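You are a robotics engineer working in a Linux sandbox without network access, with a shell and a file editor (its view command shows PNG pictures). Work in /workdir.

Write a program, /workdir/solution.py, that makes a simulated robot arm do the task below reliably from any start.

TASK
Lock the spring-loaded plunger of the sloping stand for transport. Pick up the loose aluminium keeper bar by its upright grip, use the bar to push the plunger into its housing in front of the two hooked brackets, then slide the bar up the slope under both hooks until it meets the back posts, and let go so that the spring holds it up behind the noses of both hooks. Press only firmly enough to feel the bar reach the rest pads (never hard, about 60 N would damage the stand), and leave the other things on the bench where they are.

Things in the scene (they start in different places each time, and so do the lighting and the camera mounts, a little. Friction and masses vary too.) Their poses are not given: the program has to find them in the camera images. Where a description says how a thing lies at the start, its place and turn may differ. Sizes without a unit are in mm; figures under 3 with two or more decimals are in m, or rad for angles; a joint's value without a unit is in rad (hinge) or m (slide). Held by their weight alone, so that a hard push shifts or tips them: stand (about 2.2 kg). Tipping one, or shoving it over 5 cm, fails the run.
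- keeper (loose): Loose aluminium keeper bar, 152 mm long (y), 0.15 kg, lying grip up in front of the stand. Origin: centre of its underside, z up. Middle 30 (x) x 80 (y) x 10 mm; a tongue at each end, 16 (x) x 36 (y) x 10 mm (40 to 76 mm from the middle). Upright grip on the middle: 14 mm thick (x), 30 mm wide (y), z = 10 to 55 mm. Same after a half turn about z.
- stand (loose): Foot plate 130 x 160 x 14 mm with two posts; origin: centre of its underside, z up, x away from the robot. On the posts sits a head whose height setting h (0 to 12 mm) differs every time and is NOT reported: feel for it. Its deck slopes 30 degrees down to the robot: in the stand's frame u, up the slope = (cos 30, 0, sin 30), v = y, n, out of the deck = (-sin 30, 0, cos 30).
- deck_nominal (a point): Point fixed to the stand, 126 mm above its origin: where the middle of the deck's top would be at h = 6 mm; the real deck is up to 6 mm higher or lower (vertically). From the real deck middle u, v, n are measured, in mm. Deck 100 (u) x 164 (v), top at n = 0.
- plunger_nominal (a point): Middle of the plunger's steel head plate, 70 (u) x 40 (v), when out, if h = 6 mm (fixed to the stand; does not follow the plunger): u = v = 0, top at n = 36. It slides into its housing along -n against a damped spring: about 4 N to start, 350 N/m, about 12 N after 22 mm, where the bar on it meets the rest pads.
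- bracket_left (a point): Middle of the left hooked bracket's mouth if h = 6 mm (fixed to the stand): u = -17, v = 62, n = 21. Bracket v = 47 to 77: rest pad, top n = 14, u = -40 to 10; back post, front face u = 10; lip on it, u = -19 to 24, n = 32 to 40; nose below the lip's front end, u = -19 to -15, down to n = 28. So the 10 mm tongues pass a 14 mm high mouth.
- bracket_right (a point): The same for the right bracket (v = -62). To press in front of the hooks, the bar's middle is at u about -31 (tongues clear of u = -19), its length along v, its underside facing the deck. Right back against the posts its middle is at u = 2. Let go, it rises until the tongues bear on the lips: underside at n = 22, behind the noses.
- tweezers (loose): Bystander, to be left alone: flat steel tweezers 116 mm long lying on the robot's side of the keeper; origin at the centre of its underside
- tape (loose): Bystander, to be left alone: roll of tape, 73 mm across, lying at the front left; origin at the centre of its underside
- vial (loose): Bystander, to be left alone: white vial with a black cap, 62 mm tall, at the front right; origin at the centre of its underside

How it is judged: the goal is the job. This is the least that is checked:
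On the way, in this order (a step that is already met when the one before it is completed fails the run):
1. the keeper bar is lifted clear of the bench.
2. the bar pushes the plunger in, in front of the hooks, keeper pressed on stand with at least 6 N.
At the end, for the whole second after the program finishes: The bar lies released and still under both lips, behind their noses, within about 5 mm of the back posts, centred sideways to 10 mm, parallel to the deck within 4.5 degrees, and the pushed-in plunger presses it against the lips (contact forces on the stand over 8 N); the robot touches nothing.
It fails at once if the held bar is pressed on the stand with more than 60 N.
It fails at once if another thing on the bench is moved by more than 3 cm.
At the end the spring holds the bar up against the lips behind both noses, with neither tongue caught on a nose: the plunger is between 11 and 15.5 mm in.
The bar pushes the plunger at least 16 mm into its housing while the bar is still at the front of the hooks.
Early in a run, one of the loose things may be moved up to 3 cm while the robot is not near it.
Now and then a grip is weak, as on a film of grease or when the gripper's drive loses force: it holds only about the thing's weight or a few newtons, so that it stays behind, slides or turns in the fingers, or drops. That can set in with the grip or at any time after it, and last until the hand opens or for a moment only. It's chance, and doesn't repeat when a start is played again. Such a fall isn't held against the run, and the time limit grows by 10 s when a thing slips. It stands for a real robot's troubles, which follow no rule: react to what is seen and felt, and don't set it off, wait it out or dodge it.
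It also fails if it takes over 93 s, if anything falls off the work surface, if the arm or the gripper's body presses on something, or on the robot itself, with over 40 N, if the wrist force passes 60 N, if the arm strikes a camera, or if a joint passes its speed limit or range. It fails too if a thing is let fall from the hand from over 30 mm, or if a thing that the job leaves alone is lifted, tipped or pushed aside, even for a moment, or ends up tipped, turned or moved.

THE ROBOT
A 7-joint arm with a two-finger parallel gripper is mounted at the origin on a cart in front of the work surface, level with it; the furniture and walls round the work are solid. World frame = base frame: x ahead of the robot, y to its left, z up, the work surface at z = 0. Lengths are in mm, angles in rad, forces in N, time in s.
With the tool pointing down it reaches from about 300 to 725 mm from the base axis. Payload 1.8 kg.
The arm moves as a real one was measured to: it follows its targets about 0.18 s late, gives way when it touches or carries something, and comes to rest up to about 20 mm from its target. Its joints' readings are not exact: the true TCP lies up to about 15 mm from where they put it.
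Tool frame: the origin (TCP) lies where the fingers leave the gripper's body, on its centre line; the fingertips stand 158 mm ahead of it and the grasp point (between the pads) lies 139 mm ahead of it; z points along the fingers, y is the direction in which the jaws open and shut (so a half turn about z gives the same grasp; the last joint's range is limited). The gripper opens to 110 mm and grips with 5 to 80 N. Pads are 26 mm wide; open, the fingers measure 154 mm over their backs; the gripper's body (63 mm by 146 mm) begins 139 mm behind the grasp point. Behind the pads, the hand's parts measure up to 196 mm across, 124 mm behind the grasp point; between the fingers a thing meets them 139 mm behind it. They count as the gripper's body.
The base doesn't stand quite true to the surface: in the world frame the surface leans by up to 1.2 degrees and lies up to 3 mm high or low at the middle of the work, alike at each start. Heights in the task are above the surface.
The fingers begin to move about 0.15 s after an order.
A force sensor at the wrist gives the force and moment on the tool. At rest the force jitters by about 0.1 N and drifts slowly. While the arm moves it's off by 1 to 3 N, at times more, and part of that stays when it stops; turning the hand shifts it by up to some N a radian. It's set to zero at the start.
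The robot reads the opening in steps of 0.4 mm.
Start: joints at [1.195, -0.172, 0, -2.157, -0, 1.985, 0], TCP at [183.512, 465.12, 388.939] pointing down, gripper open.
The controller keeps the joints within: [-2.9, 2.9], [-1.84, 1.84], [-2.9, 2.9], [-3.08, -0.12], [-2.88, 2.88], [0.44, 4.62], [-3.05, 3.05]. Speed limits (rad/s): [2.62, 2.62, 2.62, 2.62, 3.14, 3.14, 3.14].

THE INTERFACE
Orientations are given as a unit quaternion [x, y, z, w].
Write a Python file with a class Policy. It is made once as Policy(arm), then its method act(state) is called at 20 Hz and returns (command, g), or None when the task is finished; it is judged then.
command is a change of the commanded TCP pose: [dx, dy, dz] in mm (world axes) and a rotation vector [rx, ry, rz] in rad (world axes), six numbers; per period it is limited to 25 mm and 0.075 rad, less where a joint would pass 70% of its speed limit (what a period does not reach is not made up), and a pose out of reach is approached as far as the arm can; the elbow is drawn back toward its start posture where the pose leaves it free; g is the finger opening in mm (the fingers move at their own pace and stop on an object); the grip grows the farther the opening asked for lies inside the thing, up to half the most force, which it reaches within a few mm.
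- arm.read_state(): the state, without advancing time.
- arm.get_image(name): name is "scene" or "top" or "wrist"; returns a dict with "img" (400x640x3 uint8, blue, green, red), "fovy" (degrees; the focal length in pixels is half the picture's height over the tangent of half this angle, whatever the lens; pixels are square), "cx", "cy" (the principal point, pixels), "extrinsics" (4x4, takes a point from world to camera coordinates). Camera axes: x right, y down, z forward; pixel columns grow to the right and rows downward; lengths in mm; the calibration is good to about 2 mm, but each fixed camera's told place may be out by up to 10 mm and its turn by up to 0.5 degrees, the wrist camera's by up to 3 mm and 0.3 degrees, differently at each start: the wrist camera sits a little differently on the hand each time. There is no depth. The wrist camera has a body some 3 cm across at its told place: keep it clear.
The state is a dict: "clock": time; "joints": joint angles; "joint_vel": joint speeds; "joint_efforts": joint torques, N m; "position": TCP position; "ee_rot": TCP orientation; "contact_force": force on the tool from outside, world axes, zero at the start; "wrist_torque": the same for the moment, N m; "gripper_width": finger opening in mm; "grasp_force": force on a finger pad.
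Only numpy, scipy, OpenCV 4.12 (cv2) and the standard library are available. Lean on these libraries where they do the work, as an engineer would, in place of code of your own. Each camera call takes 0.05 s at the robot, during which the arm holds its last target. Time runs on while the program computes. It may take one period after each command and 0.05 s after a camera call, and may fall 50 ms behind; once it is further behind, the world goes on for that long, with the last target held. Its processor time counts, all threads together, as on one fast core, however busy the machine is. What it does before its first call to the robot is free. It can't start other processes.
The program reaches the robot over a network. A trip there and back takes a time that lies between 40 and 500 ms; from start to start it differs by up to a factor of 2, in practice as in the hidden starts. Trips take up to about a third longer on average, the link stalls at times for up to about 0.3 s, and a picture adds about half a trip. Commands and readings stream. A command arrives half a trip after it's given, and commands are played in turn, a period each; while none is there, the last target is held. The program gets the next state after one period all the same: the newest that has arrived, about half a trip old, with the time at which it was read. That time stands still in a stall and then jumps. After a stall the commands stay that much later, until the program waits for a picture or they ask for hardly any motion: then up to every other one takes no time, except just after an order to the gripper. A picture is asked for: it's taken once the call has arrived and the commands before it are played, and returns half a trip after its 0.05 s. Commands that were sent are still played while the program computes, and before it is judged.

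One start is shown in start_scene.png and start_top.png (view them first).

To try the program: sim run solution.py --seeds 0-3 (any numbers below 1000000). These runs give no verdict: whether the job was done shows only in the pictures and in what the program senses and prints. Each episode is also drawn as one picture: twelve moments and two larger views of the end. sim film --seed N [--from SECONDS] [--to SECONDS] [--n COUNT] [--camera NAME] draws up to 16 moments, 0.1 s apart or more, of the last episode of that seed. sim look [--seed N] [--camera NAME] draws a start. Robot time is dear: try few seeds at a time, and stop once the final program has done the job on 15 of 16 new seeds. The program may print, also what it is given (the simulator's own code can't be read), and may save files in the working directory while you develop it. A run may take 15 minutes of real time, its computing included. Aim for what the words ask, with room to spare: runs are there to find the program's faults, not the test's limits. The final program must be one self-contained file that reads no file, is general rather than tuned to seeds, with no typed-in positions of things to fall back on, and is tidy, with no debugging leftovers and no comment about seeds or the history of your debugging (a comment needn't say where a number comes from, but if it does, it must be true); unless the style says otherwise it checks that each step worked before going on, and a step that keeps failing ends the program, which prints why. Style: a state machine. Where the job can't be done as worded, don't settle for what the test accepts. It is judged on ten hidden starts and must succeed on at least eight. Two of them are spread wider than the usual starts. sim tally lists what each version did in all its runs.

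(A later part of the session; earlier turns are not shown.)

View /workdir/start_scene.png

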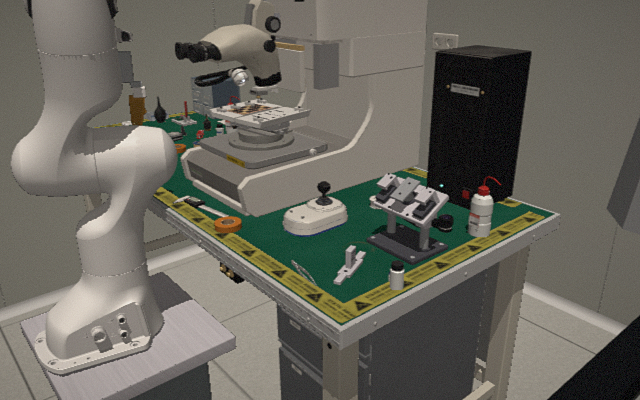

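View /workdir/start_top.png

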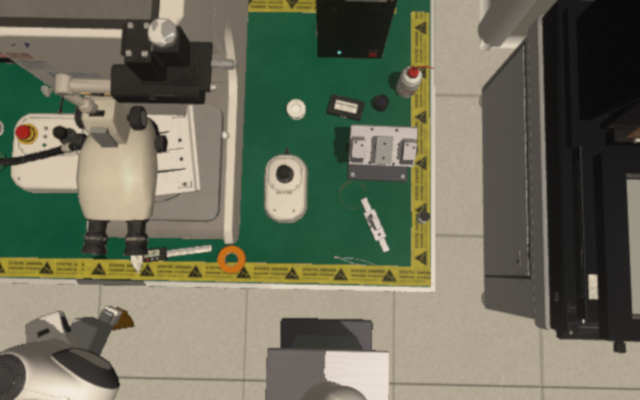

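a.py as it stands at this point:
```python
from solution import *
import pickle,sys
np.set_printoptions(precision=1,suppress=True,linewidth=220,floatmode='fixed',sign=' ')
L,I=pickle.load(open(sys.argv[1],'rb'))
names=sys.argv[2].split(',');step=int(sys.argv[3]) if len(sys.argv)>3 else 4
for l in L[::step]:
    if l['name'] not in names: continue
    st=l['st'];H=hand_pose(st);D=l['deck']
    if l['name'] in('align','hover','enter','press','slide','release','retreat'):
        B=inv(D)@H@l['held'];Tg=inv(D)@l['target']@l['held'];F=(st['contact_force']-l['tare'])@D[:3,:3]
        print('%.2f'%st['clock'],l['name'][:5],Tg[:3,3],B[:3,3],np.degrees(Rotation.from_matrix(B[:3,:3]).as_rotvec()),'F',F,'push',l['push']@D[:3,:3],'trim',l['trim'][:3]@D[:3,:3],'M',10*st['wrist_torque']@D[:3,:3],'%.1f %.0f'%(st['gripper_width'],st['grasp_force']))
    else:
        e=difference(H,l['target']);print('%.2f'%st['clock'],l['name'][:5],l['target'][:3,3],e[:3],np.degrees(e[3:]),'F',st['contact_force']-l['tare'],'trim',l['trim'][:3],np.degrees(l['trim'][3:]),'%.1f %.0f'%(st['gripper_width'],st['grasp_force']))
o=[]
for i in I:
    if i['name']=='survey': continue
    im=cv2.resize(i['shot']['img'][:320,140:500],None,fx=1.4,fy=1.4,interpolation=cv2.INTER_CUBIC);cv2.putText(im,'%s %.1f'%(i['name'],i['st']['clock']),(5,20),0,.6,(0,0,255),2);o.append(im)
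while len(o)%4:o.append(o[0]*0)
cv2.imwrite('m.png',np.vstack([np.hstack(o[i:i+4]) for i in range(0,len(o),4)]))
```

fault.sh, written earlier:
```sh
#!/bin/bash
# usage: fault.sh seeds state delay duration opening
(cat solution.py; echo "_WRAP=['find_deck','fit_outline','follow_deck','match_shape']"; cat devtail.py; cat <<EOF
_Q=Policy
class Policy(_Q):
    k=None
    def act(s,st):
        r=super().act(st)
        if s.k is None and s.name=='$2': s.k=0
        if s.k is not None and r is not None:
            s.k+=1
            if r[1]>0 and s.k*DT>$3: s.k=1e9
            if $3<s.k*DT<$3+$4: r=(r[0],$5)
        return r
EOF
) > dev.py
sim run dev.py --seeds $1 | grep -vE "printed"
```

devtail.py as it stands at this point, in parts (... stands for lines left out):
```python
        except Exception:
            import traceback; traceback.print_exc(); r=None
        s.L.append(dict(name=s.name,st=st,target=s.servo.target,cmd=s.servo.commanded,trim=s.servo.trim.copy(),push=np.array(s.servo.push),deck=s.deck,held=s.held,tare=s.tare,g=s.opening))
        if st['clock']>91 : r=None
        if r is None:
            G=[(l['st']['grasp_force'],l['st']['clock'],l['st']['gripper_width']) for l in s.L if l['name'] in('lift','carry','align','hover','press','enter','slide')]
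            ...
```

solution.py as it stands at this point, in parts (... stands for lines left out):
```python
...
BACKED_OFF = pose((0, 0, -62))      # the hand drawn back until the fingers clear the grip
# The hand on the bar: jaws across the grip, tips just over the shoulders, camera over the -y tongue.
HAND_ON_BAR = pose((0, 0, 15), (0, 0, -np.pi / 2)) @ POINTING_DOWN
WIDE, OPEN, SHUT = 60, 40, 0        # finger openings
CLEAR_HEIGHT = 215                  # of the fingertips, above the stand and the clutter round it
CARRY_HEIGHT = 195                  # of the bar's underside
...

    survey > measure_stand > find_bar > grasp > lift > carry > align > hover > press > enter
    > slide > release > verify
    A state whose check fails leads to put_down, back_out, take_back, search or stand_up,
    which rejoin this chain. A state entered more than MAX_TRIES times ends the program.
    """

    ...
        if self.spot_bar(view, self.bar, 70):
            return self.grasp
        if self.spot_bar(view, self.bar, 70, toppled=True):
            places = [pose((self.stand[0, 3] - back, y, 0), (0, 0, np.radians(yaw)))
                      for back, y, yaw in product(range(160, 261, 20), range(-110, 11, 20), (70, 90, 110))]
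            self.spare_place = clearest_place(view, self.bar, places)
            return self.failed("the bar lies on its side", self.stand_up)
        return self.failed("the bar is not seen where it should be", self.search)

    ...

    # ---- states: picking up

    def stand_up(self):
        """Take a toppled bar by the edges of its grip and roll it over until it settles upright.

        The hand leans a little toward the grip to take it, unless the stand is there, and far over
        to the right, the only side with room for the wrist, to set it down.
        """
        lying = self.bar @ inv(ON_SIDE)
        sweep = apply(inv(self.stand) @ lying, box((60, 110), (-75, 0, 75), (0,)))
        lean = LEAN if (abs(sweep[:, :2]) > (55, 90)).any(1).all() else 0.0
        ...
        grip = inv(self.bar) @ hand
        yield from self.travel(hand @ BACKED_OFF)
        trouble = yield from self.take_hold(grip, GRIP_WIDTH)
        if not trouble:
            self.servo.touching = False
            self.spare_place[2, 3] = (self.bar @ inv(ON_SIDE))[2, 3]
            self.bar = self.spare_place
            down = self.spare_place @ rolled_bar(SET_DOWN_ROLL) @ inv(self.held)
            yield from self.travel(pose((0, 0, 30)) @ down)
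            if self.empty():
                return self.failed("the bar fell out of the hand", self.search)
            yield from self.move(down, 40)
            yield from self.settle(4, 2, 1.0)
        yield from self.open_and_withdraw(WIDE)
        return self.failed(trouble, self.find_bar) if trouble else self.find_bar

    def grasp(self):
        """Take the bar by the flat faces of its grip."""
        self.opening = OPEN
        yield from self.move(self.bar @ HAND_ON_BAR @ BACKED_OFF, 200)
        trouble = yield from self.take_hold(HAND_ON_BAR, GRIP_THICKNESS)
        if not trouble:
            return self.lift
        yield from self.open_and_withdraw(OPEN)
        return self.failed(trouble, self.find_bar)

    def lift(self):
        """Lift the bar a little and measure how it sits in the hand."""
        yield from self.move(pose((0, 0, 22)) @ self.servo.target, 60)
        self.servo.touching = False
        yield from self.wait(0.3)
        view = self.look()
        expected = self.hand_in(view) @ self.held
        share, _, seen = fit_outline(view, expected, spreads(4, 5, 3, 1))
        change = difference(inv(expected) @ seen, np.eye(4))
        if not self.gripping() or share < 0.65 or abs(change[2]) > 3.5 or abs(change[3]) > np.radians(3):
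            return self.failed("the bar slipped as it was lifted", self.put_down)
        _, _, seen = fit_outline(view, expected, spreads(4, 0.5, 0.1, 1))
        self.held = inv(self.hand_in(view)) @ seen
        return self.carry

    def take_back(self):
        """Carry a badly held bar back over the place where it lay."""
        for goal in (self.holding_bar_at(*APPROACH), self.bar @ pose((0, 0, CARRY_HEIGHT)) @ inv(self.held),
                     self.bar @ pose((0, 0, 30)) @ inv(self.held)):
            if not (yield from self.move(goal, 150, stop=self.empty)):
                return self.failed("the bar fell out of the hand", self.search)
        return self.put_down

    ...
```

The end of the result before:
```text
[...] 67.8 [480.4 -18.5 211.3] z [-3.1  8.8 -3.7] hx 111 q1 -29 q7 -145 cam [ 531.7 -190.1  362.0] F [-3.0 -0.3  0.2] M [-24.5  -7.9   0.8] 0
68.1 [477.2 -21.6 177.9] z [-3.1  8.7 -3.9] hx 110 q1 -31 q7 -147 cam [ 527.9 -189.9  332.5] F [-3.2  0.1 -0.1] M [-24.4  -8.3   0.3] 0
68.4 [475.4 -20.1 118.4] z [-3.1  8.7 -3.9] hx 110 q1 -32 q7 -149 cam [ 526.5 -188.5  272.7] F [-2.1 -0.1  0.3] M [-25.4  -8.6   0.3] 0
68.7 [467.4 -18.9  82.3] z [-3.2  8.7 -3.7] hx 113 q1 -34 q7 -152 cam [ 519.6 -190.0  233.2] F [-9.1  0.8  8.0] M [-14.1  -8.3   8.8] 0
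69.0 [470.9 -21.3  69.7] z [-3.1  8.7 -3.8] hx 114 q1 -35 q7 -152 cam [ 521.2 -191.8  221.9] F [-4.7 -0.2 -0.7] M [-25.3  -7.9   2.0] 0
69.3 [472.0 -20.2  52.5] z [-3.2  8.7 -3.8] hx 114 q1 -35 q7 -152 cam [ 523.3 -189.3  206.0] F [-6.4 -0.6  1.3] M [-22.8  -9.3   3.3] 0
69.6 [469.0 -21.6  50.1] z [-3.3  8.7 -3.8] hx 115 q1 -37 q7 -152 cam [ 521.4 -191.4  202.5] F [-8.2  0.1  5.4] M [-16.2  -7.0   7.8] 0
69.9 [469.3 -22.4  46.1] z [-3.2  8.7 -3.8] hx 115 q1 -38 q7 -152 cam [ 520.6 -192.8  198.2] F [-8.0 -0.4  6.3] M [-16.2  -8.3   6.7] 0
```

```bash
cd /workdir && cp solution.py sol_bak3.py && python3 - <<'EOF'
s=open('solution.py').read()
def rep(a,b):
    global s
    assert s.count(a)==1,a
    s=s.replace(a,b)
rep("WIDE, OPEN, SHUT = 60, 40, 0 ","WIDE, OPEN, SHUT = 52, 40, 0 ")
rep("""            places = [pose((self.stand[0, 3] - back, y, 0), (0, 0, np.radians(yaw)))
                      for back, y, yaw in product(range(160, 261, 20), range(-110, 11, 20), (70, 90, 110))]
""","""            # At these places and headings, the hand that sets the bar down leans away from the stand.
            places = [pose((self.stand[0, 3] - back, y, 0), (0, 0, np.radians(yaw)))
                      for back, y, yaw in product(range(175, 256, 20), range(-110, 11, 20), (60, 75))]
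""")
rep("""        if not trouble:
            self.servo.touching = False
            self.spare_place[2, 3] = (self.bar @ inv(ON_SIDE))[2, 3]
            self.bar = self.spare_place
            down = self.spare_place @ rolled_bar(SET_DOWN_ROLL) @ inv(self.held)
            yield from self.travel(pose((0, 0, 30)) @ down)
            if self.empty():
                return self.failed("the bar fell out of the hand", self.search)
            yield from self.move(down, 40)
            yield from self.settle(4, 2, 1.0)
        yield from self.open_and_withdraw(WIDE)
        return self.failed(trouble, self.find_bar) if trouble else self.find_bar
""","""        if not trouble:
            return self.set_upright
        yield from self.open_and_withdraw(WIDE)
        return self.failed(trouble, self.find_bar)

    def set_upright(self):
        \"\"\"Set the toppled bar down, rolled so far back that it settles upright.

        The hand leans far over to the right for this, the only side with room for the wrist.
        \"\"\"
        self.servo.touching = False
        self.spare_place[2, 3] = (self.bar @ inv(ON_SIDE))[2, 3]
        self.bar = self.spare_place
        down = self.bar @ rolled_bar(SET_DOWN_ROLL) @ inv(self.held)
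        yield from self.travel(pose((0, 0, 90)) @ down)
        yield from self.settle(5, 2, 1.0)
        if self.empty():
            return self.failed("the bar fell out of the hand", self.search)
        self.zero_force()
        if (yield from self.move(down, 70, stop=lambda: norm(self.force()) > 7)):
            yield from self.settle(4, 2, 0.6)
        if self.hand[2, 3] > down[2, 3] + 15:
            yield from self.rise_to(CLEAR_HEIGHT)
            raise Failure("the hand has no room to set the bar upright")
        yield from self.open_and_withdraw(WIDE)
        return self.find_bar
""")
rep('''    def stand_up(self):
        """Take a toppled bar by the edges of its grip and roll it over until it settles upright.

        The hand leans a little toward the grip to take it, unless the stand is there, and far over
        to the right, the only side with room for the wrist, to set it down.
        """
''','''    def grasp_toppled(self):
        """Take a toppled bar by the edges of its grip, leaning toward the grip unless the stand is there."""
''')
rep('self.failed("the bar lies on its side", self.stand_up)','self.failed("the bar lies on its side", self.grasp_toppled)')
rep("""put_down, back_out, take_back, search or stand_up,
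    which rejoin this chain. A state entered more than MAX_TRIES times ends the program.""","""put_down, back_out, take_back, search or grasp_toppled
    and set_upright, which rejoin this chain. A state entered more than MAX_TRIES times ends
    the program.""")
open('solution.py','w').write(s)
EOF
sed -i "s/st\['clock'\]>91/st['clock']>101/" devtail.py
./fault.sh 10 carry 1.2 0.4 30 | grep -v "^      "
```

```text
seed 10: ran (67.71 s, 1.57 s of it while the program computed)
  peaks (forces smoothed over 0.04 s; joint_speed as a share of its limit): {'wrist_N': 11.15, 'joint_speed': 0.41}
     17.9 s  the fingers have no firm hold of the grip
     17.9 s  find_bar
     20.2 s  grasp
     27.7 s  lift
     29.0 s  carry
     31.1 s  the bar fell out of the hand
     31.1 s  search
     34.8 s  find_bar
     37.7 s  grasp
     44.7 s  lift
     46.0 s  carry
     51.0 s  align
     52.4 s  hover
     53.9 s  press
     55.5 s  plunger felt at n = 35.6 mm
     58.8 s  rest pads felt at n = 12.2 mm with 11.5 N
     58.8 s  enter
     59.7 s  entered to u = -4.8, v = -0.1, n = 20.1 mm
     59.7 s  slide
     61.4 s  slid to u = 1.2, v = 0.1, n = 20.9 mm
     61.4 s  release
     64.5 s  verify
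     66.2 s  locked: the bar is 0.7 mm from the posts and 0.0 mm off centre
    min grasp [ 0.   30.58 17.01] width 6.426 29.862000000000002
    d/r2395200.pkl
seed 10 drawn, picture: /workdir/pics/film_27_10.png
1 run
```

View /workdir/pics/film_27_10.png

```bash
cd /workdir && python3 a.py d/r2395200.pkl press,enter,slide,release 2; python3 a.py d/r2395200.pkl grasp 6 | head -50
```

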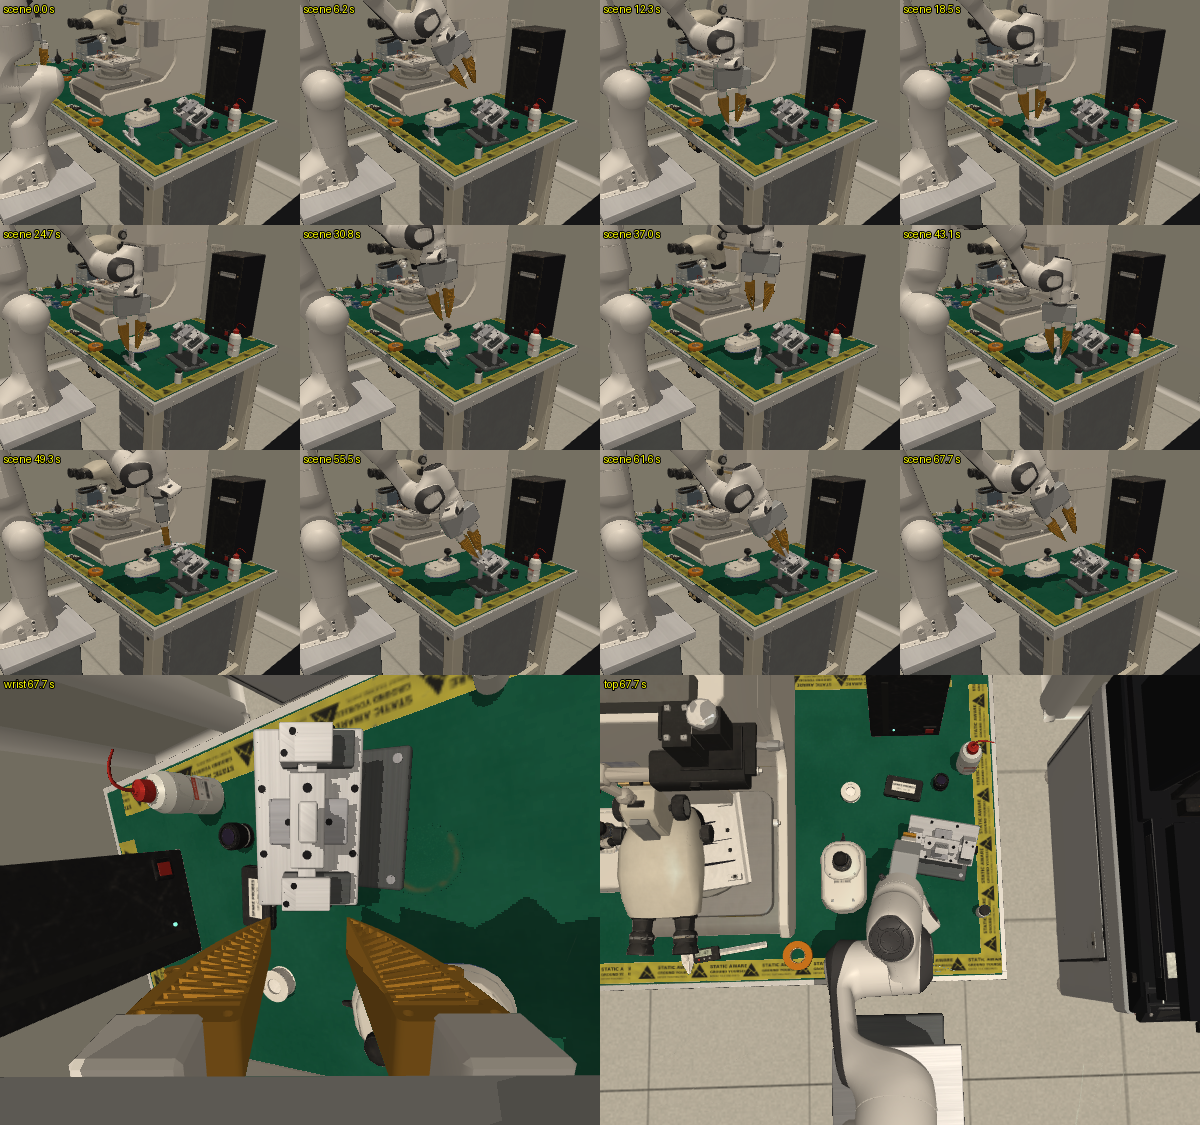

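```text
53.94 press [-30.0   0.0  46.4] [-31.0   1.1  46.9] [ 0.0  0.2  0.0] F [ 0.1 -0.0 -0.1] push [ 0.0  0.0  0.0] trim [ 4.4  1.5  4.8] M [-0.1 13.6 -0.8] 12.1 40
54.04 press [-30.0   0.0  45.4] [-31.0   0.4  46.9] [-0.0  0.2  0.2] F [ 0.2 -0.0  0.1] push [ 0.0  0.0  0.0] trim [ 4.5  1.4  4.8] M [-0.0 13.7 -0.9] 12.1 40
54.14 press [-30.0  -0.0  44.4] [-30.9  -0.7  46.9] [-0.1  0.2  0.4] F [ 0.6  0.0 -0.0] push [ 0.0  0.0  0.0] trim [ 4.5  1.5  4.8] M [-0.1 13.6 -0.7] 12.1 40
54.24 press [-30.0   0.0  43.4] [-30.9  -1.6  46.9] [-0.2  0.2  0.6] F [ 0.4  0.2 -0.2] push [ 0.0  0.0  0.0] trim [ 4.6  1.6  4.8] M [-0.3 13.7 -0.7] 12.1 40
54.34 press [-30.0  -0.0  42.4] [-30.9  -2.1  46.9] [-0.3  0.2  0.7] F [ 0.1 -0.2  0.1] push [ 0.0  0.0  0.0] trim [ 4.6  1.7  4.8] M [-0.9 14.0 -1.1] 12.1 40
54.43 press [-30.0   0.0  41.4] [-30.7  -1.8  46.6] [-0.4  0.1  0.7] F [ 0.0 -0.4  0.3] push [ 0.0  0.0  0.0] trim [ 4.7  1.8  4.8] M [-0.1 13.7 -0.9] 12.1 40
54.55 press [-30.0   0.0  40.4] [-30.7  -1.6  45.7] [-0.4  0.1  0.5] F [-0.0  0.2  0.3] push [ 0.0  0.0  0.0] trim [ 4.7  1.9  4.7] M [ 0.1 13.8 -0.8] 12.1 40
54.63 press [-30.0   0.0  39.4] [-30.8  -1.5  44.9] [-0.4  0.1  0.4] F [ 0.2 -0.3  0.3] push [ 0.0  0.0  0.0] trim [ 4.8  2.0  4.6] M [ 0.0 13.9 -0.8] 12.1 40
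54.74 press [-30.0   0.0  38.4] [-30.8  -1.3  43.6] [-0.4  0.1  0.3] F [ 0.0 -0.0  0.2] push [ 0.0  0.0  0.0] trim [ 4.9  2.1  4.6] M [-0.0 13.8 -0.8] 12.1 40
54.83 press [-30.0   0.0  37.4] [-30.8  -1.0  42.7] [-0.3  0.1  0.3] F [ 0.1  0.3  0.2] push [ 0.0  0.0  0.0] trim [ 4.9  2.2  4.5] M [ 0.0 13.8 -0.8] 12.1 40
54.94 press [-30.0  -0.0  36.4] [-30.8  -0.5  41.5] [-0.2  0.0  0.2] F [ 0.5  0.2  0.0] push [ 0.0  0.0  0.0] trim [ 5.0  2.2  4.5] M [-0.1 13.9 -0.9] 12.1 40
55.04 press [-30.0   0.0  35.4] [-30.7  -0.3  40.5] [-0.1  0.0  0.2] F [ 0.4 -0.2  0.3] push [-0.0 -0.0 -1.5] trim [ 5.0  2.2  4.4] M [-0.0 14.0 -0.6] 12.1 40
55.14 press [-30.0  -0.0  34.4] [-30.6  -0.2  39.5] [-0.1  0.0  0.1] F [ 0.4 -0.5  0.1] push [ 0.0 -0.0 -3.9] trim [ 5.1  2.3  4.4] M [-0.1 13.8 -0.7] 12.1 40
55.25 press [-30.0   0.0  33.4] [-30.6  -0.2  38.3] [-0.1  0.0  0.1] F [ 0.4 -0.3  0.1] push [-0.0 -0.0 -4.9] trim [ 5.1  2.3  4.3] M [-0.0 14.0 -0.7] 12.1 40
55.34 press [-30.0  -0.0  32.4] [-30.5  -0.1  37.3] [-0.0  0.0  0.1] F [ 0.2 -0.1  0.0] push [-0.0 -0.0 -5.3] trim [ 5.1  2.3  4.3] M [-0.1 13.9 -0.6] 12.1 40
55.45 press [-30.0   0.0  31.4] [-30.6   0.1  36.0] [-0.1  0.0  0.3] F [-0.4  0.2  3.0] push [ 0.0 -0.0 -5.6] trim [ 5.2  2.3  4.3] M [ 0.7 15.3 -0.8] 12.1 40
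55.55 press [-30.0   0.0  30.8] [-30.7   0.2  35.6] [-0.1  0.1  0.4] F [ 0.2 -0.4  3.9] push [-0.0 -0.0 -5.8] trim [ 5.2  2.3  4.3] M [-0.9 14.7 -0.8] 12.1 40
55.64 press [-30.0  -0.0  29.8] [-30.7   0.2  34.5] [-0.2  0.1  0.4] F [ 0.1 -0.3  4.5] push [-0.0 -0.0 -6.2] trim [ 5.3  2.2  4.3] M [-0.7 14.5 -0.9] 12.1 40
55.74 press [-30.0   0.0  28.8] [-30.7   0.2  33.2] [-0.2  0.1  0.4] F [-0.1 -0.2  5.1] push [ 0.0 -0.0 -6.5] trim [ 5.3  2.2  4.3] M [-0.4 14.6 -0.6] 12.1 40
55.84 press [-30.0  -0.0  27.8] [-30.8   0.2  31.9] [-0.2  0.1  0.3] F [-0.2 -0.1  5.3] push [-0.0 -0.0 -6.9] trim [ 5.4  2.2  4.3] M [ 0.0 14.7 -0.8] 12.1 40
55.95 press [-30.0  -0.0  26.8] [-30.8   0.1  30.5] [-0.2  0.1  0.3] F [ 0.6  0.5  5.6] push [ 0.0 -0.0 -7.2] trim [ 5.4  2.2  4.3] M [ 2.0 14.8 -0.8] 12.1 40
56.04 press [-30.0  -0.0  25.8] [-30.8  -0.0  29.4] [-0.1  0.1  0.2] F [ 0.4  0.5  5.2] push [-0.0 -0.0 -7.6] trim [ 5.5  2.2  4.4] M [ 2.2 14.5 -0.8] 12.1 40
56.15 press [-30.0  -0.0  25.1] [-30.8  -0.2  28.2] [-0.1  0.1  0.2] F [ 0.6  0.4  5.4] push [-0.0 -0.0 -7.8] trim [ 5.5  2.2  4.5] M [ 1.8 14.2 -0.8] 12.1 40
56.24 press [-30.0   0.0  24.7] [-30.8  -0.3  27.5] [-0.1  0.1  0.1] F [ 0.4  0.6  5.7] push [-0.0 -0.0 -8.0] trim [ 5.6  2.2  4.6] M [ 1.8 14.5 -0.8] 12.1 40
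56.34 press [-30.0   0.0  24.4] [-30.8  -0.3  27.0] [-0.0  0.1  0.1] F [ 0.1  0.5  5.7] push [-0.0 -0.0 -8.1] trim [ 5.6  2.2  4.7] M [ 1.9 14.8 -0.8] 12.1 40
56.43 press [-30.0   0.0  23.6] [-30.8  -0.3  26.3] [-0.0  0.1  0.1] F [ 0.1  0.4  6.3] push [-0.0 -0.0 -8.3] trim [ 5.7  2.3  4.8] M [ 1.3 14.9 -0.6] 12.1 40
56.54 press [-30.0   0.0  22.6] [-30.9  -0.3  25.3] [-0.0  0.1  0.0] F [-0.0  0.5  6.7] push [ 0.0 -0.0 -8.7] trim [ 5.8  2.3  5.0] M [ 1.2 14.9 -0.8] 12.1 40
56.64 press [-30.0   0.0  21.6] [-30.9  -0.3  24.4] [-0.0  0.1  0.1] F [-0.2  0.5  6.9] push [-0.0 -0.0 -9.0] trim [ 5.8  2.3  5.1] M [ 1.4 15.2 -0.8] 12.1 40
56.75 press [-30.0   0.0  20.6] [-30.9  -0.3  23.6] [-0.1  0.1  0.1] F [-0.2  0.2  7.3] push [-0.0 -0.0 -9.4] trim [ 5.9  2.3  5.2] M [ 1.0 15.4 -0.7] 12.1 40
56.85 press [-30.0   0.0  19.6] [-30.9  -0.3  22.8] [-0.1  0.1  0.1] F [-0.1  0.4  7.7] push [ 0.0 -0.0 -9.7] trim [ 5.9  2.3  5.3] M [ 1.0 15.6 -0.7] 12.1 40
56.95 press [-30.0   0.0  19.0] [-30.9  -0.3  22.0] [-0.1  0.1  0.1] F [-0.4  0.0  8.0] push [ -0.0  -0.0 -10.0] trim [ 6.0  2.4  5.4] M [ 0.9 15.5 -0.5] 12.1 40
57.04 press [-30.0  -0.0  18.4] [-30.9  -0.3  21.2] [-0.1  0.1  0.0] F [-0.1  0.3  8.0] push [  0.0  -0.0 -10.2] trim [ 6.1  2.4  5.4] M [ 1.0 15.7 -0.6] 12.1 40
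57.15 press [-30.0   0.0  17.8] [-31.0  -0.2  20.2] [-0.1  0.1  0.0] F [-0.0  0.5  8.7] push [ -0.0  -0.0 -10.4] trim [ 6.1  2.4  5.5] M [ 1.0 15.7 -0.7] 12.1 40
57.25 press [-30.0   0.0  17.2] [-31.0  -0.2  19.3] [-0.1  0.1 -0.0] F [-0.2  0.5  8.9] push [  0.0  -0.0 -10.6] trim [ 6.2  2.4  5.5] M [ 1.4 15.8 -0.5] 12.1 40
57.34 press [-30.0  -0.0  16.6] [-31.0  -0.2  18.5] [-0.0  0.1 -0.0] F [-0.3  0.3  8.8] push [ -0.0  -0.0 -10.8] trim [ 6.2  2.4  5.5] M [ 0.7 15.8 -0.5] 12.1 40
57.45 press [-30.0   0.0  16.1] [-31.0  -0.2  18.0] [-0.0  0.1 -0.0] F [-0.2  0.5  9.0] push [ -0.0  -0.0 -11.0] trim [ 6.2  2.4  5.5] M [ 0.5 16.0 -0.6] 12.1 40
57.54 press [-30.0   0.0  15.5] [-31.0  -0.2  17.5] [-0.0  0.1 -0.1] F [ 0.0  0.4  9.4] push [  0.0  -0.0 -11.2] trim [ 6.2  2.4  5.5] M [ 0.6 15.9 -0.6] 12.1 40
57.65 press [-30.0   0.0  14.9] [-31.0  -0.2  16.9] [ 0.0  0.1 -0.1] F [ 0.2 -0.1  9.6] push [  0.0  -0.0 -11.4] trim [ 6.2  2.4  5.5] M [ 0.7 15.9 -0.4] 12.1 40
57.74 press [-30.0   0.0  14.3] [-31.0  -0.1  16.4] [ 0.0  0.1 -0.1] F [-0.2  0.4  9.7] push [ -0.0  -0.0 -11.6] trim [ 6.2  2.4  5.5] M [ 0.5 16.0 -0.5] 12.1 40
57.84 press [-30.0   0.0  13.8] [-31.0  -0.1  15.8] [ 0.0  0.1 -0.1] F [-0.4  0.4 10.0] push [  0.0  -0.0 -11.7] trim [ 6.2  2.4  5.5] M [ 1.0 16.3 -0.9] 12.1 40
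57.94 press [-30.0  -0.0  13.5] [-31.0  -0.2  15.2] [ 0.0  0.1  0.1] F [-0.4  0.3 10.4] push [  0.0  -0.0 -11.7] trim [ 6.2  2.4  5.5] M [ 1.6 16.3 -1.0] 12.1 40
58.05 press [-30.0   0.0  13.2] [-31.1  -0.2  14.5] [-0.0  0.1  0.1] F [-0.3  0.3 10.4] push [  0.0  -0.0 -11.7] trim [ 6.2  2.4  5.5] M [ 1.6 16.4 -1.1] 12.1 40
58.15 press [-30.0   0.0  12.9] [-31.1  -0.2  13.9] [-0.0  0.1  0.1] F [-0.2  0.3 10.7] push [  0.0  -0.0 -11.7] trim [ 6.2  2.4  5.5] M [ 1.3 16.2 -0.7] 12.1 40
58.24 press [-30.0   0.0  12.6] [-31.1  -0.1  13.4] [-0.0  0.1  0.1] F [-0.1  0.1 10.5] push [  0.0  -0.0 -11.7] trim [ 6.2  2.4  5.5] M [ 1.0 16.3 -0.7] 12.1 40
58.34 press [-30.0   0.0  12.3] [-31.1  -0.1  13.0] [-0.0  0.1  0.1] F [  0.0   0.0  10.7] push [  0.0  -0.0 -11.7] trim [ 6.2  2.4  5.5] M [ 1.0 16.2 -0.9] 12.1 40
58.44 press [-30.0   0.0  12.0] [-31.1  -0.1  12.8] [ 0.0  0.1  0.1] F [-0.1  0.0 10.7] push [  0.0  -0.0 -11.7] trim [ 6.2  2.4  5.5] M [ 0.9 16.5 -0.6] 12.1 40
58.55 press [-30.0   0.0  11.7] [-31.1  -0.1  12.6] [ 0.0  0.1  0.1] F [-0.3  0.1 10.7] push [  0.0  -0.0 -11.7] trim [ 6.2  2.4  5.5] M [ 0.8 16.5 -0.5] 12.1 40
58.64 press [-30.0   0.0  11.4] [-31.1  -0.1  12.4] [ 0.0  0.1  0.1] F [-0.4  0.2 10.7] push [  0.0  -0.0 -11.7] trim [ 6.2  2.4  5.5] M [ 0.9 16.6 -0.8] 12.1 40
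58.75 press [-30.0   0.0  11.1] [-31.1  -0.1  12.2] [ 0.0  0.1  0.1] F [-0.5  0.3 11.5] push [  0.0  -0.0 -11.7] trim [ 6.2  2.4  5.5] M [ 0.9 17.2 -0.5] 12.1 40
58.84 enter [-16.0   0.0  11.1] [-31.1  -0.1  12.2] [ 0.0  0.1  0.1] F [-0.7  0.1 11.9] push [  9.0  -0.0 -15.7] trim [ 6.2  2.4  5.5] M [ 0.7 18.1 -0.6] 12.1 40
58.94 enter [-16.0   0.0  15.7] [-31.1  -0.1  12.2] [ 0.0  0.1  0.1] F [-0.6  0.4 11.9] push [ 0.8 -0.0 -4.9] trim [ 6.2  2.4  5.5] M [ 1.1 18.0 -1.0] 12.1 40
59.04 enter [-16.0   0.0  18.0] [-31.1  -0.1  12.2] [ 0.0  0.1  0.1] F [-0.6  0.4 11.9] push [-0.0 -0.0 -1.5] trim [ 6.2  2.4  5.5] M [ 1.2 17.8 -0.9] 12.1 40
59.15 enter [-16.0   0.0  18.0] [-31.1  -0.1  12.2] [-0.0  0.1  0.1] F [-1.1  0.3 12.2] push [-0.0 -0.0 -1.5] trim [ 6.2  2.4  5.5] M [ 1.2 18.3 -0.8] 12.1 40
59.23 slide [-4.4 -0.0 22.0] [-24.5   0.5  12.1] [-0.2 -0.2 -0.2] F [-5.8 -0.4  9.4] push [ 3.0  0.0 -1.5] trim [ 6.2  2.4  5.5] M [-0.4 27.8 -1.0] 12.1 40
59.82 slide [-3.6 -0.0 22.0] [-4.8 -0.1 20.1] [-0.2 -1.1 -0.4] F [ 1.8  0.1  0.7] push [ 3.0  0.0 -1.5] trim [ 6.2  2.4  5.5] M [-0.0 10.7 -1.0] 12.1 40
59.92 slide [-2.8 -0.0 22.0] [-4.8 -0.1 20.1] [-0.2 -1.1 -0.4] F [ 1.8 -0.0  0.6] push [ 3.0  0.0 -1.5] trim [ 6.2  2.4  5.5] M [ 0.0 10.8 -0.9] 12.1 40
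60.00 slide [-2.0  0.0 22.0] [-4.8 -0.1 20.1] [-0.2 -1.1 -0.4] F [ 1.9  0.1  0.7] push [ 3.0  0.0 -1.5] trim [ 6.2  2.4  5.5] M [-0.0 10.7 -1.0] 12.1 40
60.11 slide [-1.2 -0.0 22.0] [-4.3 -0.1 20.4] [-0.2 -0.9 -0.4] F [-1.0 -0.1 -5.0] push [ 3.0  0.1 -1.5] trim [ 6.2  2.4  5.5] M [ 0.6 19.3 -0.6] 12.1 40
60.21 slide [-0.4 -0.0 22.0] [-4.0 -0.3 20.3] [-0.2 -0.3 -0.5] F [-2.6  0.1 -1.1] push [ 3.0  0.2 -1.5] trim [ 6.2  2.4  5.5] M [-0.3 25.3 -0.8] 12.1 40
60.32 slide [ 0.4 -0.0 22.0] [-3.1 -0.3 20.3] [-0.3 -0.1 -0.5] F [-2.6 -0.0 -0.9] push [ 3.0  0.2 -1.5] trim [ 6.2  2.4  5.5] M [-0.4 24.5 -1.0] 12.1 40
60.42 slide [  1.2   0.0  22.0] [-2.1 -0.3 20.3] [-0.3 -0.1 -0.5] F [-2.8  0.2 -0.5] push [ 3.0  0.2 -1.5] trim [ 6.2  2.4  5.5] M [ 0.0 24.6 -1.0] 12.1 40
60.51 slide [  2.0   0.0  22.0] [-1.5 -0.3 20.2] [-0.3 -0.1 -0.5] F [-3.0  0.3 -0.4] push [ 3.0  0.2 -1.5] trim [ 6.2  2.4  5.5] M [-0.5 24.7 -0.6] 12.1 40
60.62 slide [  2.4   0.0  22.0] [-0.9 -0.3 20.2] [-0.2 -0.1 -0.4] F [-2.9 -0.1 -0.5] push [ 3.1  0.2 -1.5] trim [ 6.2  2.4  5.5] M [-0.6 24.5 -1.1] 12.1 40
60.72 slide [  2.4   0.0  22.0] [-0.2 -0.3 20.2] [-0.1 -0.1 -0.4] F [-3.0  0.0 -0.5] push [ 3.2  0.1 -1.5] trim [ 6.2  2.4  5.5] M [-0.9 24.4 -1.0] 12.1 40
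60.79 slide [  2.4   0.0  22.0] [ 0.4 -0.2 20.2] [-0.1 -0.1 -0.4] F [-3.2 -0.2 -0.5] push [ 3.4  0.1 -1.5] trim [ 6.2  2.4  5.5] M [-1.1 24.5 -0.8] 12.1 40
60.89 slide [  2.4   0.0  22.0] [ 1.2 -0.2 20.2] [-0.1 -0.1 -0.3] F [-2.9 -0.1 -0.6] push [ 3.5  0.1 -1.5] trim [ 6.2  2.4  5.5] M [-1.1 24.6 -0.9] 12.1 40
61.45 relea [  1.2   0.1  20.9] [  1.2   0.1  20.9] [-0.0 -0.1 -0.2] F [-2.6 -0.0 -2.2] push [ 0.0  0.0  0.0] trim [ 6.2  2.4  5.5] M [-1.4 23.3 -0.6] 12.1 40
61.56 relea [  1.2   0.1  20.9] [  1.2   0.1  20.8] [-0.0 -0.1 -0.2] F [-2.6 -0.1 -2.3] push [ 0.0  0.0  0.0] trim [ 6.2  2.4  5.5] M [-1.3 23.3 -0.5] 12.1 40
61.65 relea [  1.2   0.1  20.9] [  1.2   0.1  20.9] [-0.0 -0.1 -0.2] F [-2.6 -0.1 -2.4] push [ 0.0  0.0  0.0] trim [ 6.2  2.4  5.5] M [-1.2 23.3 -0.7] 12.1 40
61.76 relea [  1.2   0.1  20.9] [  1.2   0.1  20.8] [-0.0 -0.1 -0.2] F [-2.6 -0.1 -2.0] push [ 0.0  0.0  0.0] trim [ 6.2  2.4  5.5] M [-1.4 23.6 -0.7] 12.1 40
61.85 relea [  1.2   0.1  20.9] [  1.1   0.1  20.7] [-0.1 -0.1 -0.2] F [-1.3 -0.3  0.0] push [ 0.0  0.0  0.0] trim [ 6.2  2.4  5.5] M [-2.2 19.4 -0.6] 12.1 40
61.95 relea [  1.2   0.1  20.9] [  1.1   0.1  20.7] [-0.1 -0.1 -0.2] F [-1.1 -0.4 -0.1] push [ 0.0  0.0  0.0] trim [ 6.2  2.4  5.5] M [-1.7 18.7 -0.6] 12.1 40
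62.05 relea [  1.2   0.1  20.9] [  1.1   0.1  20.7] [-0.1 -0.1 -0.2] F [-1.2 -0.3 -0.0] push [ 0.0  0.0  0.0] trim [ 6.2  2.4  5.5] M [-1.8 18.7 -0.6] 12.1 40
62.16 relea [  1.2   0.1  20.9] [  1.1   0.1  20.7] [-0.1 -0.1 -0.2] F [-1.1 -0.4 -0.1] push [ 0.0  0.0  0.0] trim [ 6.2  2.4  5.5] M [-1.7 19.0 -0.7] 12.1 40
62.26 relea [  1.2   0.1  20.9] [  1.1   0.1  20.7] [-0.1 -0.1 -0.2] F [-1.2 -0.4 -0.2] push [ 0.0  0.0  0.0] trim [ 6.2  2.4  5.5] M [-1.7 18.6 -0.6] 12.1 40
62.35 relea [  1.2   0.1  20.9] [  1.1   0.1  20.7] [-0.1 -0.1 -0.2] F [-1.1 -0.3 -0.2] push [ 0.0  0.0  0.0] trim [ 6.2  2.4  5.5] M [-1.6 18.5 -0.5] 12.1 40
62.44 relea [  1.2   0.1  20.9] [  1.1   0.1  20.7] [-0.1 -0.1 -0.2] F [-0.2  0.2  0.2] push [ 0.0  0.0  0.0] trim [ 6.2  2.4  5.5] M [-0.3 13.4 -0.8] 15.1 0
62.56 relea [  1.2   0.1  20.9] [  2.5   0.1  21.2] [-0.1 -0.2 -0.2] F [ 1.0  0.3  1.3] push [ 0.0  0.0  0.0] trim [ 6.2  2.4  5.5] M [ 0.1 11.4 -0.7] 46.1 0
62.65 relea [  1.2   0.1  20.9] [  3.3   0.1  21.5] [-0.1 -0.2 -0.2] F [ 1.0  0.1  1.3] push [ 0.0  0.0  0.0] trim [ 6.2  2.4  5.5] M [ 0.1 11.1 -0.8] 51.0 0
62.75 relea [  1.2   0.1  20.9] [  3.5   0.1  21.6] [-0.1 -0.3 -0.2] F [ 1.1  0.0  1.4] push [ 0.0  0.0  0.0] trim [ 6.2  2.4  5.5] M [-0.1 11.3 -0.8] 51.8 0
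62.83 relea [  1.2   0.1  20.9] [  3.5   0.1  21.6] [-0.1 -0.3 -0.2] F [ 1.2 -0.0  1.3] push [ 0.0  0.0  0.0] trim [ 6.2  2.4  5.5] M [-0.1 11.2 -0.6] 52.2 0
62.96 relea [  1.2   0.1  21.6] [  3.5   0.1  21.6] [-0.1 -0.3 -0.2] F [ 1.2 -0.0  1.2] push [ 0.0  0.0  0.0] trim [ 6.0  2.4  5.5] M [-0.3 11.4 -0.9] 52.2 0
63.05 relea [  1.2   0.1  23.7] [  3.5   0.1  21.6] [-0.1 -0.3 -0.2] F [ 1.1 -0.1  1.3] push [ 0.0  0.0  0.0] trim [ 5.8  2.4  5.4] M [-0.1 11.3 -0.8] 52.2 0
63.15 relea [  1.2   0.1  26.9] [  3.5   0.0  21.6] [-0.1 -0.3 -0.2] F [ 1.0 -0.0  1.3] push [ 0.0  0.0  0.0] trim [ 5.7  2.4  5.4] M [-0.3 11.2 -0.8] 52.2 0
63.25 relea [  1.2   0.1  31.1] [ 3.5 -0.0 21.6] [-0.1 -0.3 -0.2] F [ 1.1 -0.0  1.2] push [ 0.0  0.0  0.0] trim [ 5.5  2.4  5.3] M [-0.3 11.4 -0.8] 52.2 0
63.35 relea [  1.2   0.1  36.0] [  3.8   0.1  21.8] [-0.1 -0.3 -0.2] F [ 0.7 -0.4  1.4] push [ 0.0  0.0  0.0] trim [ 5.5  2.4  5.3] M [-0.3 11.6 -0.9] 52.2 0
63.45 relea [  1.1   0.1  41.5] [  5.4   0.4  23.3] [-0.0 -0.5 -0.2] F [ 0.8  0.1  0.9] push [ 0.0  0.0  0.0] trim [ 5.5  2.4  5.3] M [-0.4 11.5 -1.0] 52.2 0
63.55 relea [  1.1   0.1  47.4] [  7.4   0.8  26.1] [-0.0 -0.7 -0.2] F [ 1.2 -0.1  1.2] push [ 0.0  0.0  0.0] trim [ 5.5  2.4  5.3] M [-0.0 11.4 -1.0] 52.2 0
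63.65 relea [  1.1   0.1  53.3] [  8.3   0.7  30.0] [-0.1 -0.8 -0.1] F [ 1.2  0.2  1.0] push [ 0.0  0.0  0.0] trim [ 5.5  2.4  5.3] M [-0.0 11.5 -0.6] 52.2 0
63.75 relea [  1.1   0.1  59.3] [  8.5   0.5  35.1] [-0.1 -0.8 -0.1] F [ 1.1  0.2  1.6] push [ 0.0  0.0  0.0] trim [ 5.5  2.4  5.3] M [-0.2 11.5 -0.6] 52.2 0
63.84 relea [  1.1   0.1  65.0] [  8.7   0.4  40.5] [-0.2 -0.8 -0.1] F [ 0.8 -0.1  0.8] push [ 0.0  0.0  0.0] trim [ 5.5  2.4  5.3] M [-0.2 11.5 -0.9] 52.2 0
63.95 relea [  1.0   0.1  70.2] [  8.9   0.1  47.6] [-0.2 -0.8 -0.2] F [ 1.0 -0.2  1.0] push [ 0.0  0.0  0.0] trim [ 5.5  2.4  5.3] M [-0.0 11.5 -0.6] 52.2 0
64.06 relea [  1.0   0.1  74.8] [ 9.0 -0.3 54.8] [-0.3 -0.8 -0.2] F [ 1.1 -0.3  1.5] push [ 0.0  0.0  0.0] trim [ 5.5  2.4  5.3] M [-0.3 11.7 -0.8] 52.2 0
64.15 relea [  1.0   0.1  78.5] [ 9.0 -0.7 60.7] [-0.3 -0.8 -0.2] F [ 1.7  0.4  1.7] push [ 0.0  0.0  0.0] trim [ 5.5  2.4  5.3] M [-0.1 11.5 -0.9] 52.2 0
64.26 relea [  1.0   0.1  81.2] [ 9.0 -1.0 67.4] [-0.3 -0.8 -0.2] F [ 0.8  0.2  1.0] push [ 0.0  0.0  0.0] trim [ 5.5  2.4  5.3] M [ 0.1 11.6 -0.9] 52.2 0
64.34 relea [  1.0   0.1  82.7] [ 8.9 -1.0 72.1] [-0.3 -0.8 -0.2] F [ 0.9  0.3  1.1] push [ 0.0  0.0  0.0] trim [ 5.5  2.4  5.3] M [ 0.1 11.5 -0.6] 52.2 0
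9.08 grasp [ 432.3   49.6  205.2] [-0.1  4.6 24.8] [-0.5  0.2 -0.0] F [ 2.8 -0.5  0.1] trim [-0.2  2.1  2.3] [ 0.5 -0.4 -0.0] 40.1 0
9.38 grasp [ 433.5   30.2  152.3] [-1.8 21.7 70.2] [-0.3  0.2 -0.4] F [ 2.7 -0.9  0.7] trim [-0.2  2.1  2.3] [ 0.5 -0.4 -0.0] 40.1 0
9.69 grasp [ 434.7   11.7  102.0] [-2.1 27.0 77.4] [-0.0  0.2 -0.5] F [ 2.3  0.1  0.3] trim [-0.2  2.1  2.3] [ 0.5 -0.4 -0.0] 40.1 0
9.99 grasp [ 435.2    5.3   84.4] [-2.1 14.7 38.9] [ 0.1  0.2 -0.3] F [ 2.2 -0.2 -1.3] trim [-0.2  2.1  2.3] [ 0.5 -0.4 -0.0] 40.1 0
10.28 grasp [ 435.2    5.3   84.4] [-3.3 -0.5 -4.0] [ 0.1  0.6 -0.2] F [ 2.4 -1.1 -0.8] trim [-0.0  2.2  2.8] [ 0.5 -0.5 -0.0] 40.1 0
10.57 grasp [ 435.2    5.3   84.4] [-2.5 -1.2 -6.2] [ 0.1  0.6 -0.2] F [ 3.1 -0.5 -0.4] trim [ 0.7  2.5  4.2] [ 0.5 -0.6  0.0] 40.1 0
10.88 grasp [ 435.2    5.3   84.4] [ 0.9  0.6 -0.1] [ 0.1 -0.1  0.1] F [ 2.6 -0.6 -0.0] trim [ 0.7  2.5  4.7] [ 0.5 -0.7  0.0] 40.1 0
11.19 grasp [ 435.2    5.3   84.2] [ 1.5  0.7  1.5] [ 0.1 -0.2  0.1] F [ 0.1 -0.0 -0.1] trim [ 0.5  2.4  4.5] [ 0.5 -0.6  0.0] 40.1 0
11.94 grasp [ 435.0    5.5   78.9] [ 1.7  0.5  6.9] [ 0.1 -0.2  0.1] F [ 0.1 -0.0 -0.2] trim [ 0.1  2.2  4.2] [ 0.5 -0.6 -0.0] 40.1 0
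12.23 grasp [ 434.7    6.0   67.7] [-0.6 -0.0 15.8] [ 0.1  0.1 -0.0] F [ 0.5 -0.6  0.1] trim [-0.0  2.1  4.0] [ 0.4 -0.5 -0.0] 40.1 0
12.54 grasp [ 434.3    6.6   53.3] [-1.9 -0.3 20.4] [ 0.1  0.3 -0.0] F [-0.2 -0.2 -0.2] trim [-0.0  2.1  4.0] [ 0.4 -0.5 -0.0] 40.1 0
12.83 grasp [ 433.9    7.2   38.5] [-2.1  0.2 21.0] [ 0.2  0.3  0.0] F [ 0.2  0.0 -0.0] trim [-0.0  2.1  4.0] [ 0.4 -0.5 -0.0] 40.1 0
13.12 grasp [ 433.6    7.8   26.0] [-2.2  0.4 19.5] [ 0.2  0.4  0.1] F [ 0.2  0.1  0.2] trim [-0.0  2.1  4.0] [ 0.4 -0.5 -0.0] 40.1 0
13.42 grasp [ 433.4    8.1   18.4] [-2.6  0.2 14.3] [ 0.2  0.4  0.1] F [ 0.2 -0.1 -0.1] trim [-0.0  2.1  4.0] [ 0.4 -0.5 -0.0] 40.1 0
13.72 grasp [ 433.4    8.1   17.3] [-2.6  0.3  5.6] [ 0.2  0.3  0.2] F [ 0.1  0.0 -0.0] trim [ 0.5  2.0  3.8] [ 0.4 -0.6 -0.1] 40.1 0
14.03 grasp [ 433.4    8.1   17.3] [-2.9 -0.0 -0.1] [ 0.1  0.4  0.2] F [ 0.3 -0.1 -0.3] trim [ 1.2  1.9  3.6] [ 0.4 -0.7 -0.1] 40.1 0
14.33 grasp [ 433.4    8.1   17.3] [-2.9 -0.2 -0.2] [ 0.0  0.4  0.2] F [ 0.2  0.2  0.1] trim [ 1.5  1.9  3.7] [ 0.4 -0.7 -0.1] 40.1 0
14.63 grasp [ 433.4    8.1   17.3] [-2.5 -0.3  0.0] [ 0.0  0.3  0.2] F [ 0.2  0.2 -0.3] trim [ 1.5  1.9  3.7] [ 0.4 -0.7 -0.1] 40.1 0
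14.93 grasp [ 433.4    8.1   17.3] [-2.2 -0.3 -0.1] [ 0.0  0.3  0.2] F [-0.2  0.1  0.3] trim [ 1.5  1.9  3.7] [ 0.4 -0.7 -0.1] 12.1 40
15.24 grasp [ 433.4    8.1   17.3] [-2.2 -0.2 -0.1] [ 0.0  0.3  0.2] F [ 0.2  0.1 -0.4] trim [ 1.5  1.9  3.7] [ 0.4 -0.7 -0.1] 14.0 4
15.53 grasp [ 433.4    8.1   17.3] [-2.2 -0.2 -0.1] [ 0.0  0.3  0.2] F [ 0.2  0.1 -0.5] trim [ 1.5  1.9  3.7] [ 0.4 -0.7 -0.1] 14.0 4
15.82 grasp [ 433.4    8.1   17.3] [-2.2 -0.2 -0.1] [ 0.0  0.3  0.2] F [ 0.2  0.1 -0.5] trim [ 1.5  1.9  3.7] [ 0.4 -0.7 -0.1] 14.0 4
16.14 grasp [ 433.4    8.1   17.3] [-2.1 -0.2 -0.1] [ 0.0  0.3  0.2] F [ 0.2  0.1 -0.4] trim [ 1.5  1.9  3.7] [ 0.4 -0.7 -0.1] 39.7 0
16.43 grasp [ 433.4    8.1   18.9] [-2.1 -0.3 -1.7] [ 0.0  0.3  0.2] F [ 0.3  0.1 -0.3] trim [ 1.7  2.0  3.7] [ 0.4 -0.7 -0.2] 40.1 0
16.73 grasp [ 433.4    8.3   29.9] [ -2.1  -0.4 -12.7] [ 0.0  0.3  0.2] F [ 0.2  0.1 -0.5] trim [ 2.1  2.0  3.7] [ 0.4 -0.8 -0.2] 40.1 0
17.02 grasp [ 433.3    8.4   46.8] [  1.6  -0.5 -24.7] [ 0.0 -0.2  0.2] F [ 0.4  0.1 -0.5] trim [ 2.1  2.0  3.7] [ 0.4 -0.8 -0.2] 40.1 0
17.34 grasp [ 433.3    8.6   64.1] [  2.9  -1.0 -24.7] [-0.0 -0.2  0.2] F [-0.0 -0.3 -0.2] trim [ 2.1  2.0  3.7] [ 0.4 -0.8 -0.2] 40.1 0
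17.63 grasp [ 433.3    8.7   76.5] [  3.1  -1.4 -18.3] [-0.0 -0.3  0.2] F [-0.3 -0.1 -0.5] trim [ 2.1  2.0  3.7] [ 0.4 -0.8 -0.2] 40.1 0
19.74 grasp [ 440.4   48.7  231.2] [ 4.3  1.5  1.2] [-0.5 -0.4  0.1] F [ 0.3  0.1 -0.5] trim [ 1.0  2.0  3.6] [ 0.5 -0.7 -0.3] 40.1 0
20.60 grasp [ 439.5   39.2  199.2] [  5.1   6.0  34.1] [-0.3 -0.3 -0.5] F [ 0.3 -0.1 -0.1] trim [ 0.7  2.2  3.5] [ 0.5 -0.7 -0.2] 40.1 0
20.89 grasp [ 438.0   22.6  143.6] [  3.3  20.5  76.7] [-0.2  0.0 -0.3] F [-0.2 -0.5  0.4] trim [ 0.7  2.2  3.5] [ 0.5 -0.7 -0.2] 40.1 0
21.20 grasp [ 436.8    8.4   95.8] [  2.6  22.8  75.2] [ 0.1  0.0 -0.2] F [-0.1 -0.8 -0.3] trim [ 0.7  2.2  3.5] [ 0.5 -0.7 -0.2] 40.1 0
21.49 grasp [ 436.5    4.9   83.9] [  0.5  10.2  32.9] [ 0.1  0.0 -0.3] F [ 1.2  0.6 -1.4] trim [ 0.7  2.2  3.5] [ 0.5 -0.7 -0.2] 40.1 0
21.81 grasp [ 436.5    4.9   83.9] [-3.2 -0.9 -7.0] [ 0.1  0.6 -0.4] F [ 0.8 -0.5 -2.0] trim [ 1.0  2.3  4.1] [ 0.5 -0.7 -0.2] 40.1 0
22.09 grasp [ 436.5    4.9   83.9] [-1.0 -0.8 -4.1] [ 0.1  0.2 -0.4] F [-0.1 -0.3 -0.2] trim [ 1.5  2.5  5.4] [ 0.5 -0.8 -0.1] 40.1 0
22.40 grasp [ 436.5    4.9   83.9] [ 2.0  0.6  1.5] [ 0.1 -0.3 -0.2] F [ 0.1  0.3 -0.2] trim [ 1.2  2.5  5.5] [ 0.5 -0.8 -0.0] 40.1 0
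22.70 grasp [ 436.5    4.9   83.9] [ 2.1  0.7  2.1] [ 0.1 -0.3 -0.2] F [ 0.3 -0.1 -0.3] trim [ 0.8  2.3  5.0] [ 0.5 -0.7  0.0] 40.1 0
22.99 grasp [ 436.5    4.9   83.9] [ 2.1  0.7  2.1] [ 0.1 -0.3 -0.2] F [ 0.3 -0.1 -0.1] trim [ 0.4  2.2  4.6] [ 0.5 -0.6  0.1] 40.1 0
23.31 grasp [ 436.5    4.9   83.9] [ 2.1  0.7  2.1] [ 0.1 -0.3 -0.2] F [ 0.3 -0.1 -0.1] trim [-0.1  2.0  4.1] [ 0.5 -0.6  0.1] 40.1 0
24.05 grasp [ 436.4    5.1   79.9] [ 1.8  0.5  5.4] [ 0.1 -0.2 -0.2] F [ 0.0  0.0 -0.2] trim [-0.4  1.9  3.9] [ 0.4 -0.5  0.1] 40.1 0
24.34 grasp [ 436.1    5.5   69.5] [-0.2  0.2 14.0] [ 0.1  0.0 -0.3] F [ 0.1 -0.3  0.5] trim [-0.6  1.8  3.7] [ 0.4 -0.5  0.2] 40.1 0
24.64 grasp [ 435.7    6.2   55.6] [-2.5  0.7 19.9] [ 0.1  0.3 -0.2] F [ 0.5  0.2  0.7] trim [-0.6  1.8  3.7] [ 0.4 -0.5  0.2] 40.1 0
24.95 grasp [ 435.3    6.9   40.7] [-2.7  1.4 20.3] [ 0.1  0.4 -0.1] F [-0.2 -0.2  0.3] trim [-0.6  1.8  3.7] [ 0.4 -0.5  0.2] 40.1 0
25.24 grasp [ 434.9    7.5   27.6] [-2.8  1.7 18.8] [ 0.1  0.4 -0.0] F [ 0.0 -0.1 -0.1] trim [-0.6  1.8  3.7] [ 0.4 -0.5  0.2] 40.1 0
25.54 grasp [ 434.7    7.9   19.0] [-3.1  1.9 13.1] [ 0.1  0.4  0.0] F [ 0.5 -0.0 -0.6] trim [-0.6  1.8  3.7] [ 0.4 -0.5  0.2] 40.1 0
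25.84 grasp [ 434.6    8.0   17.2] [-3.5  1.9  4.1] [ 0.1  0.4  0.0] F [ 0.3  0.5  0.2] trim [-0.0  1.4  3.9] [ 0.4 -0.5  0.2] 40.1 0
26.14 grasp [ 434.6    8.0   17.2] [-3.7  1.5 -0.5] [ 0.1  0.5  0.0] F [-0.1 -0.0 -0.2] trim [ 0.8  1.0  4.1] [ 0.4 -0.6  0.2] 40.1 0
26.45 grasp [ 434.6    8.0   17.2] [-3.0  0.6 -0.1] [ 0.1  0.4  0.0] F [-0.0 -0.0  0.0] trim [ 1.2  0.8  4.2] [ 0.4 -0.7  0.2] 40.1 0
26.73 grasp [ 434.6    8.0   17.2] [-2.7  0.6  0.1] [ 0.1  0.4  0.0] F [ 0.2  0.0 -0.0] trim [ 1.2  0.8  4.2] [ 0.4 -0.7  0.2] 40.1 0
27.03 grasp [ 434.6    8.0   17.2] [-2.3  0.6  0.2] [ 0.1  0.3  0.0] F [ 0.1 -0.0 -1.1] trim [ 1.2  0.8  4.2] [ 0.4 -0.7  0.2] 12.1 40
Exception ignored on flushing sys.stdout:
BrokenPipeError: [Errno 32] Broken pipe
```

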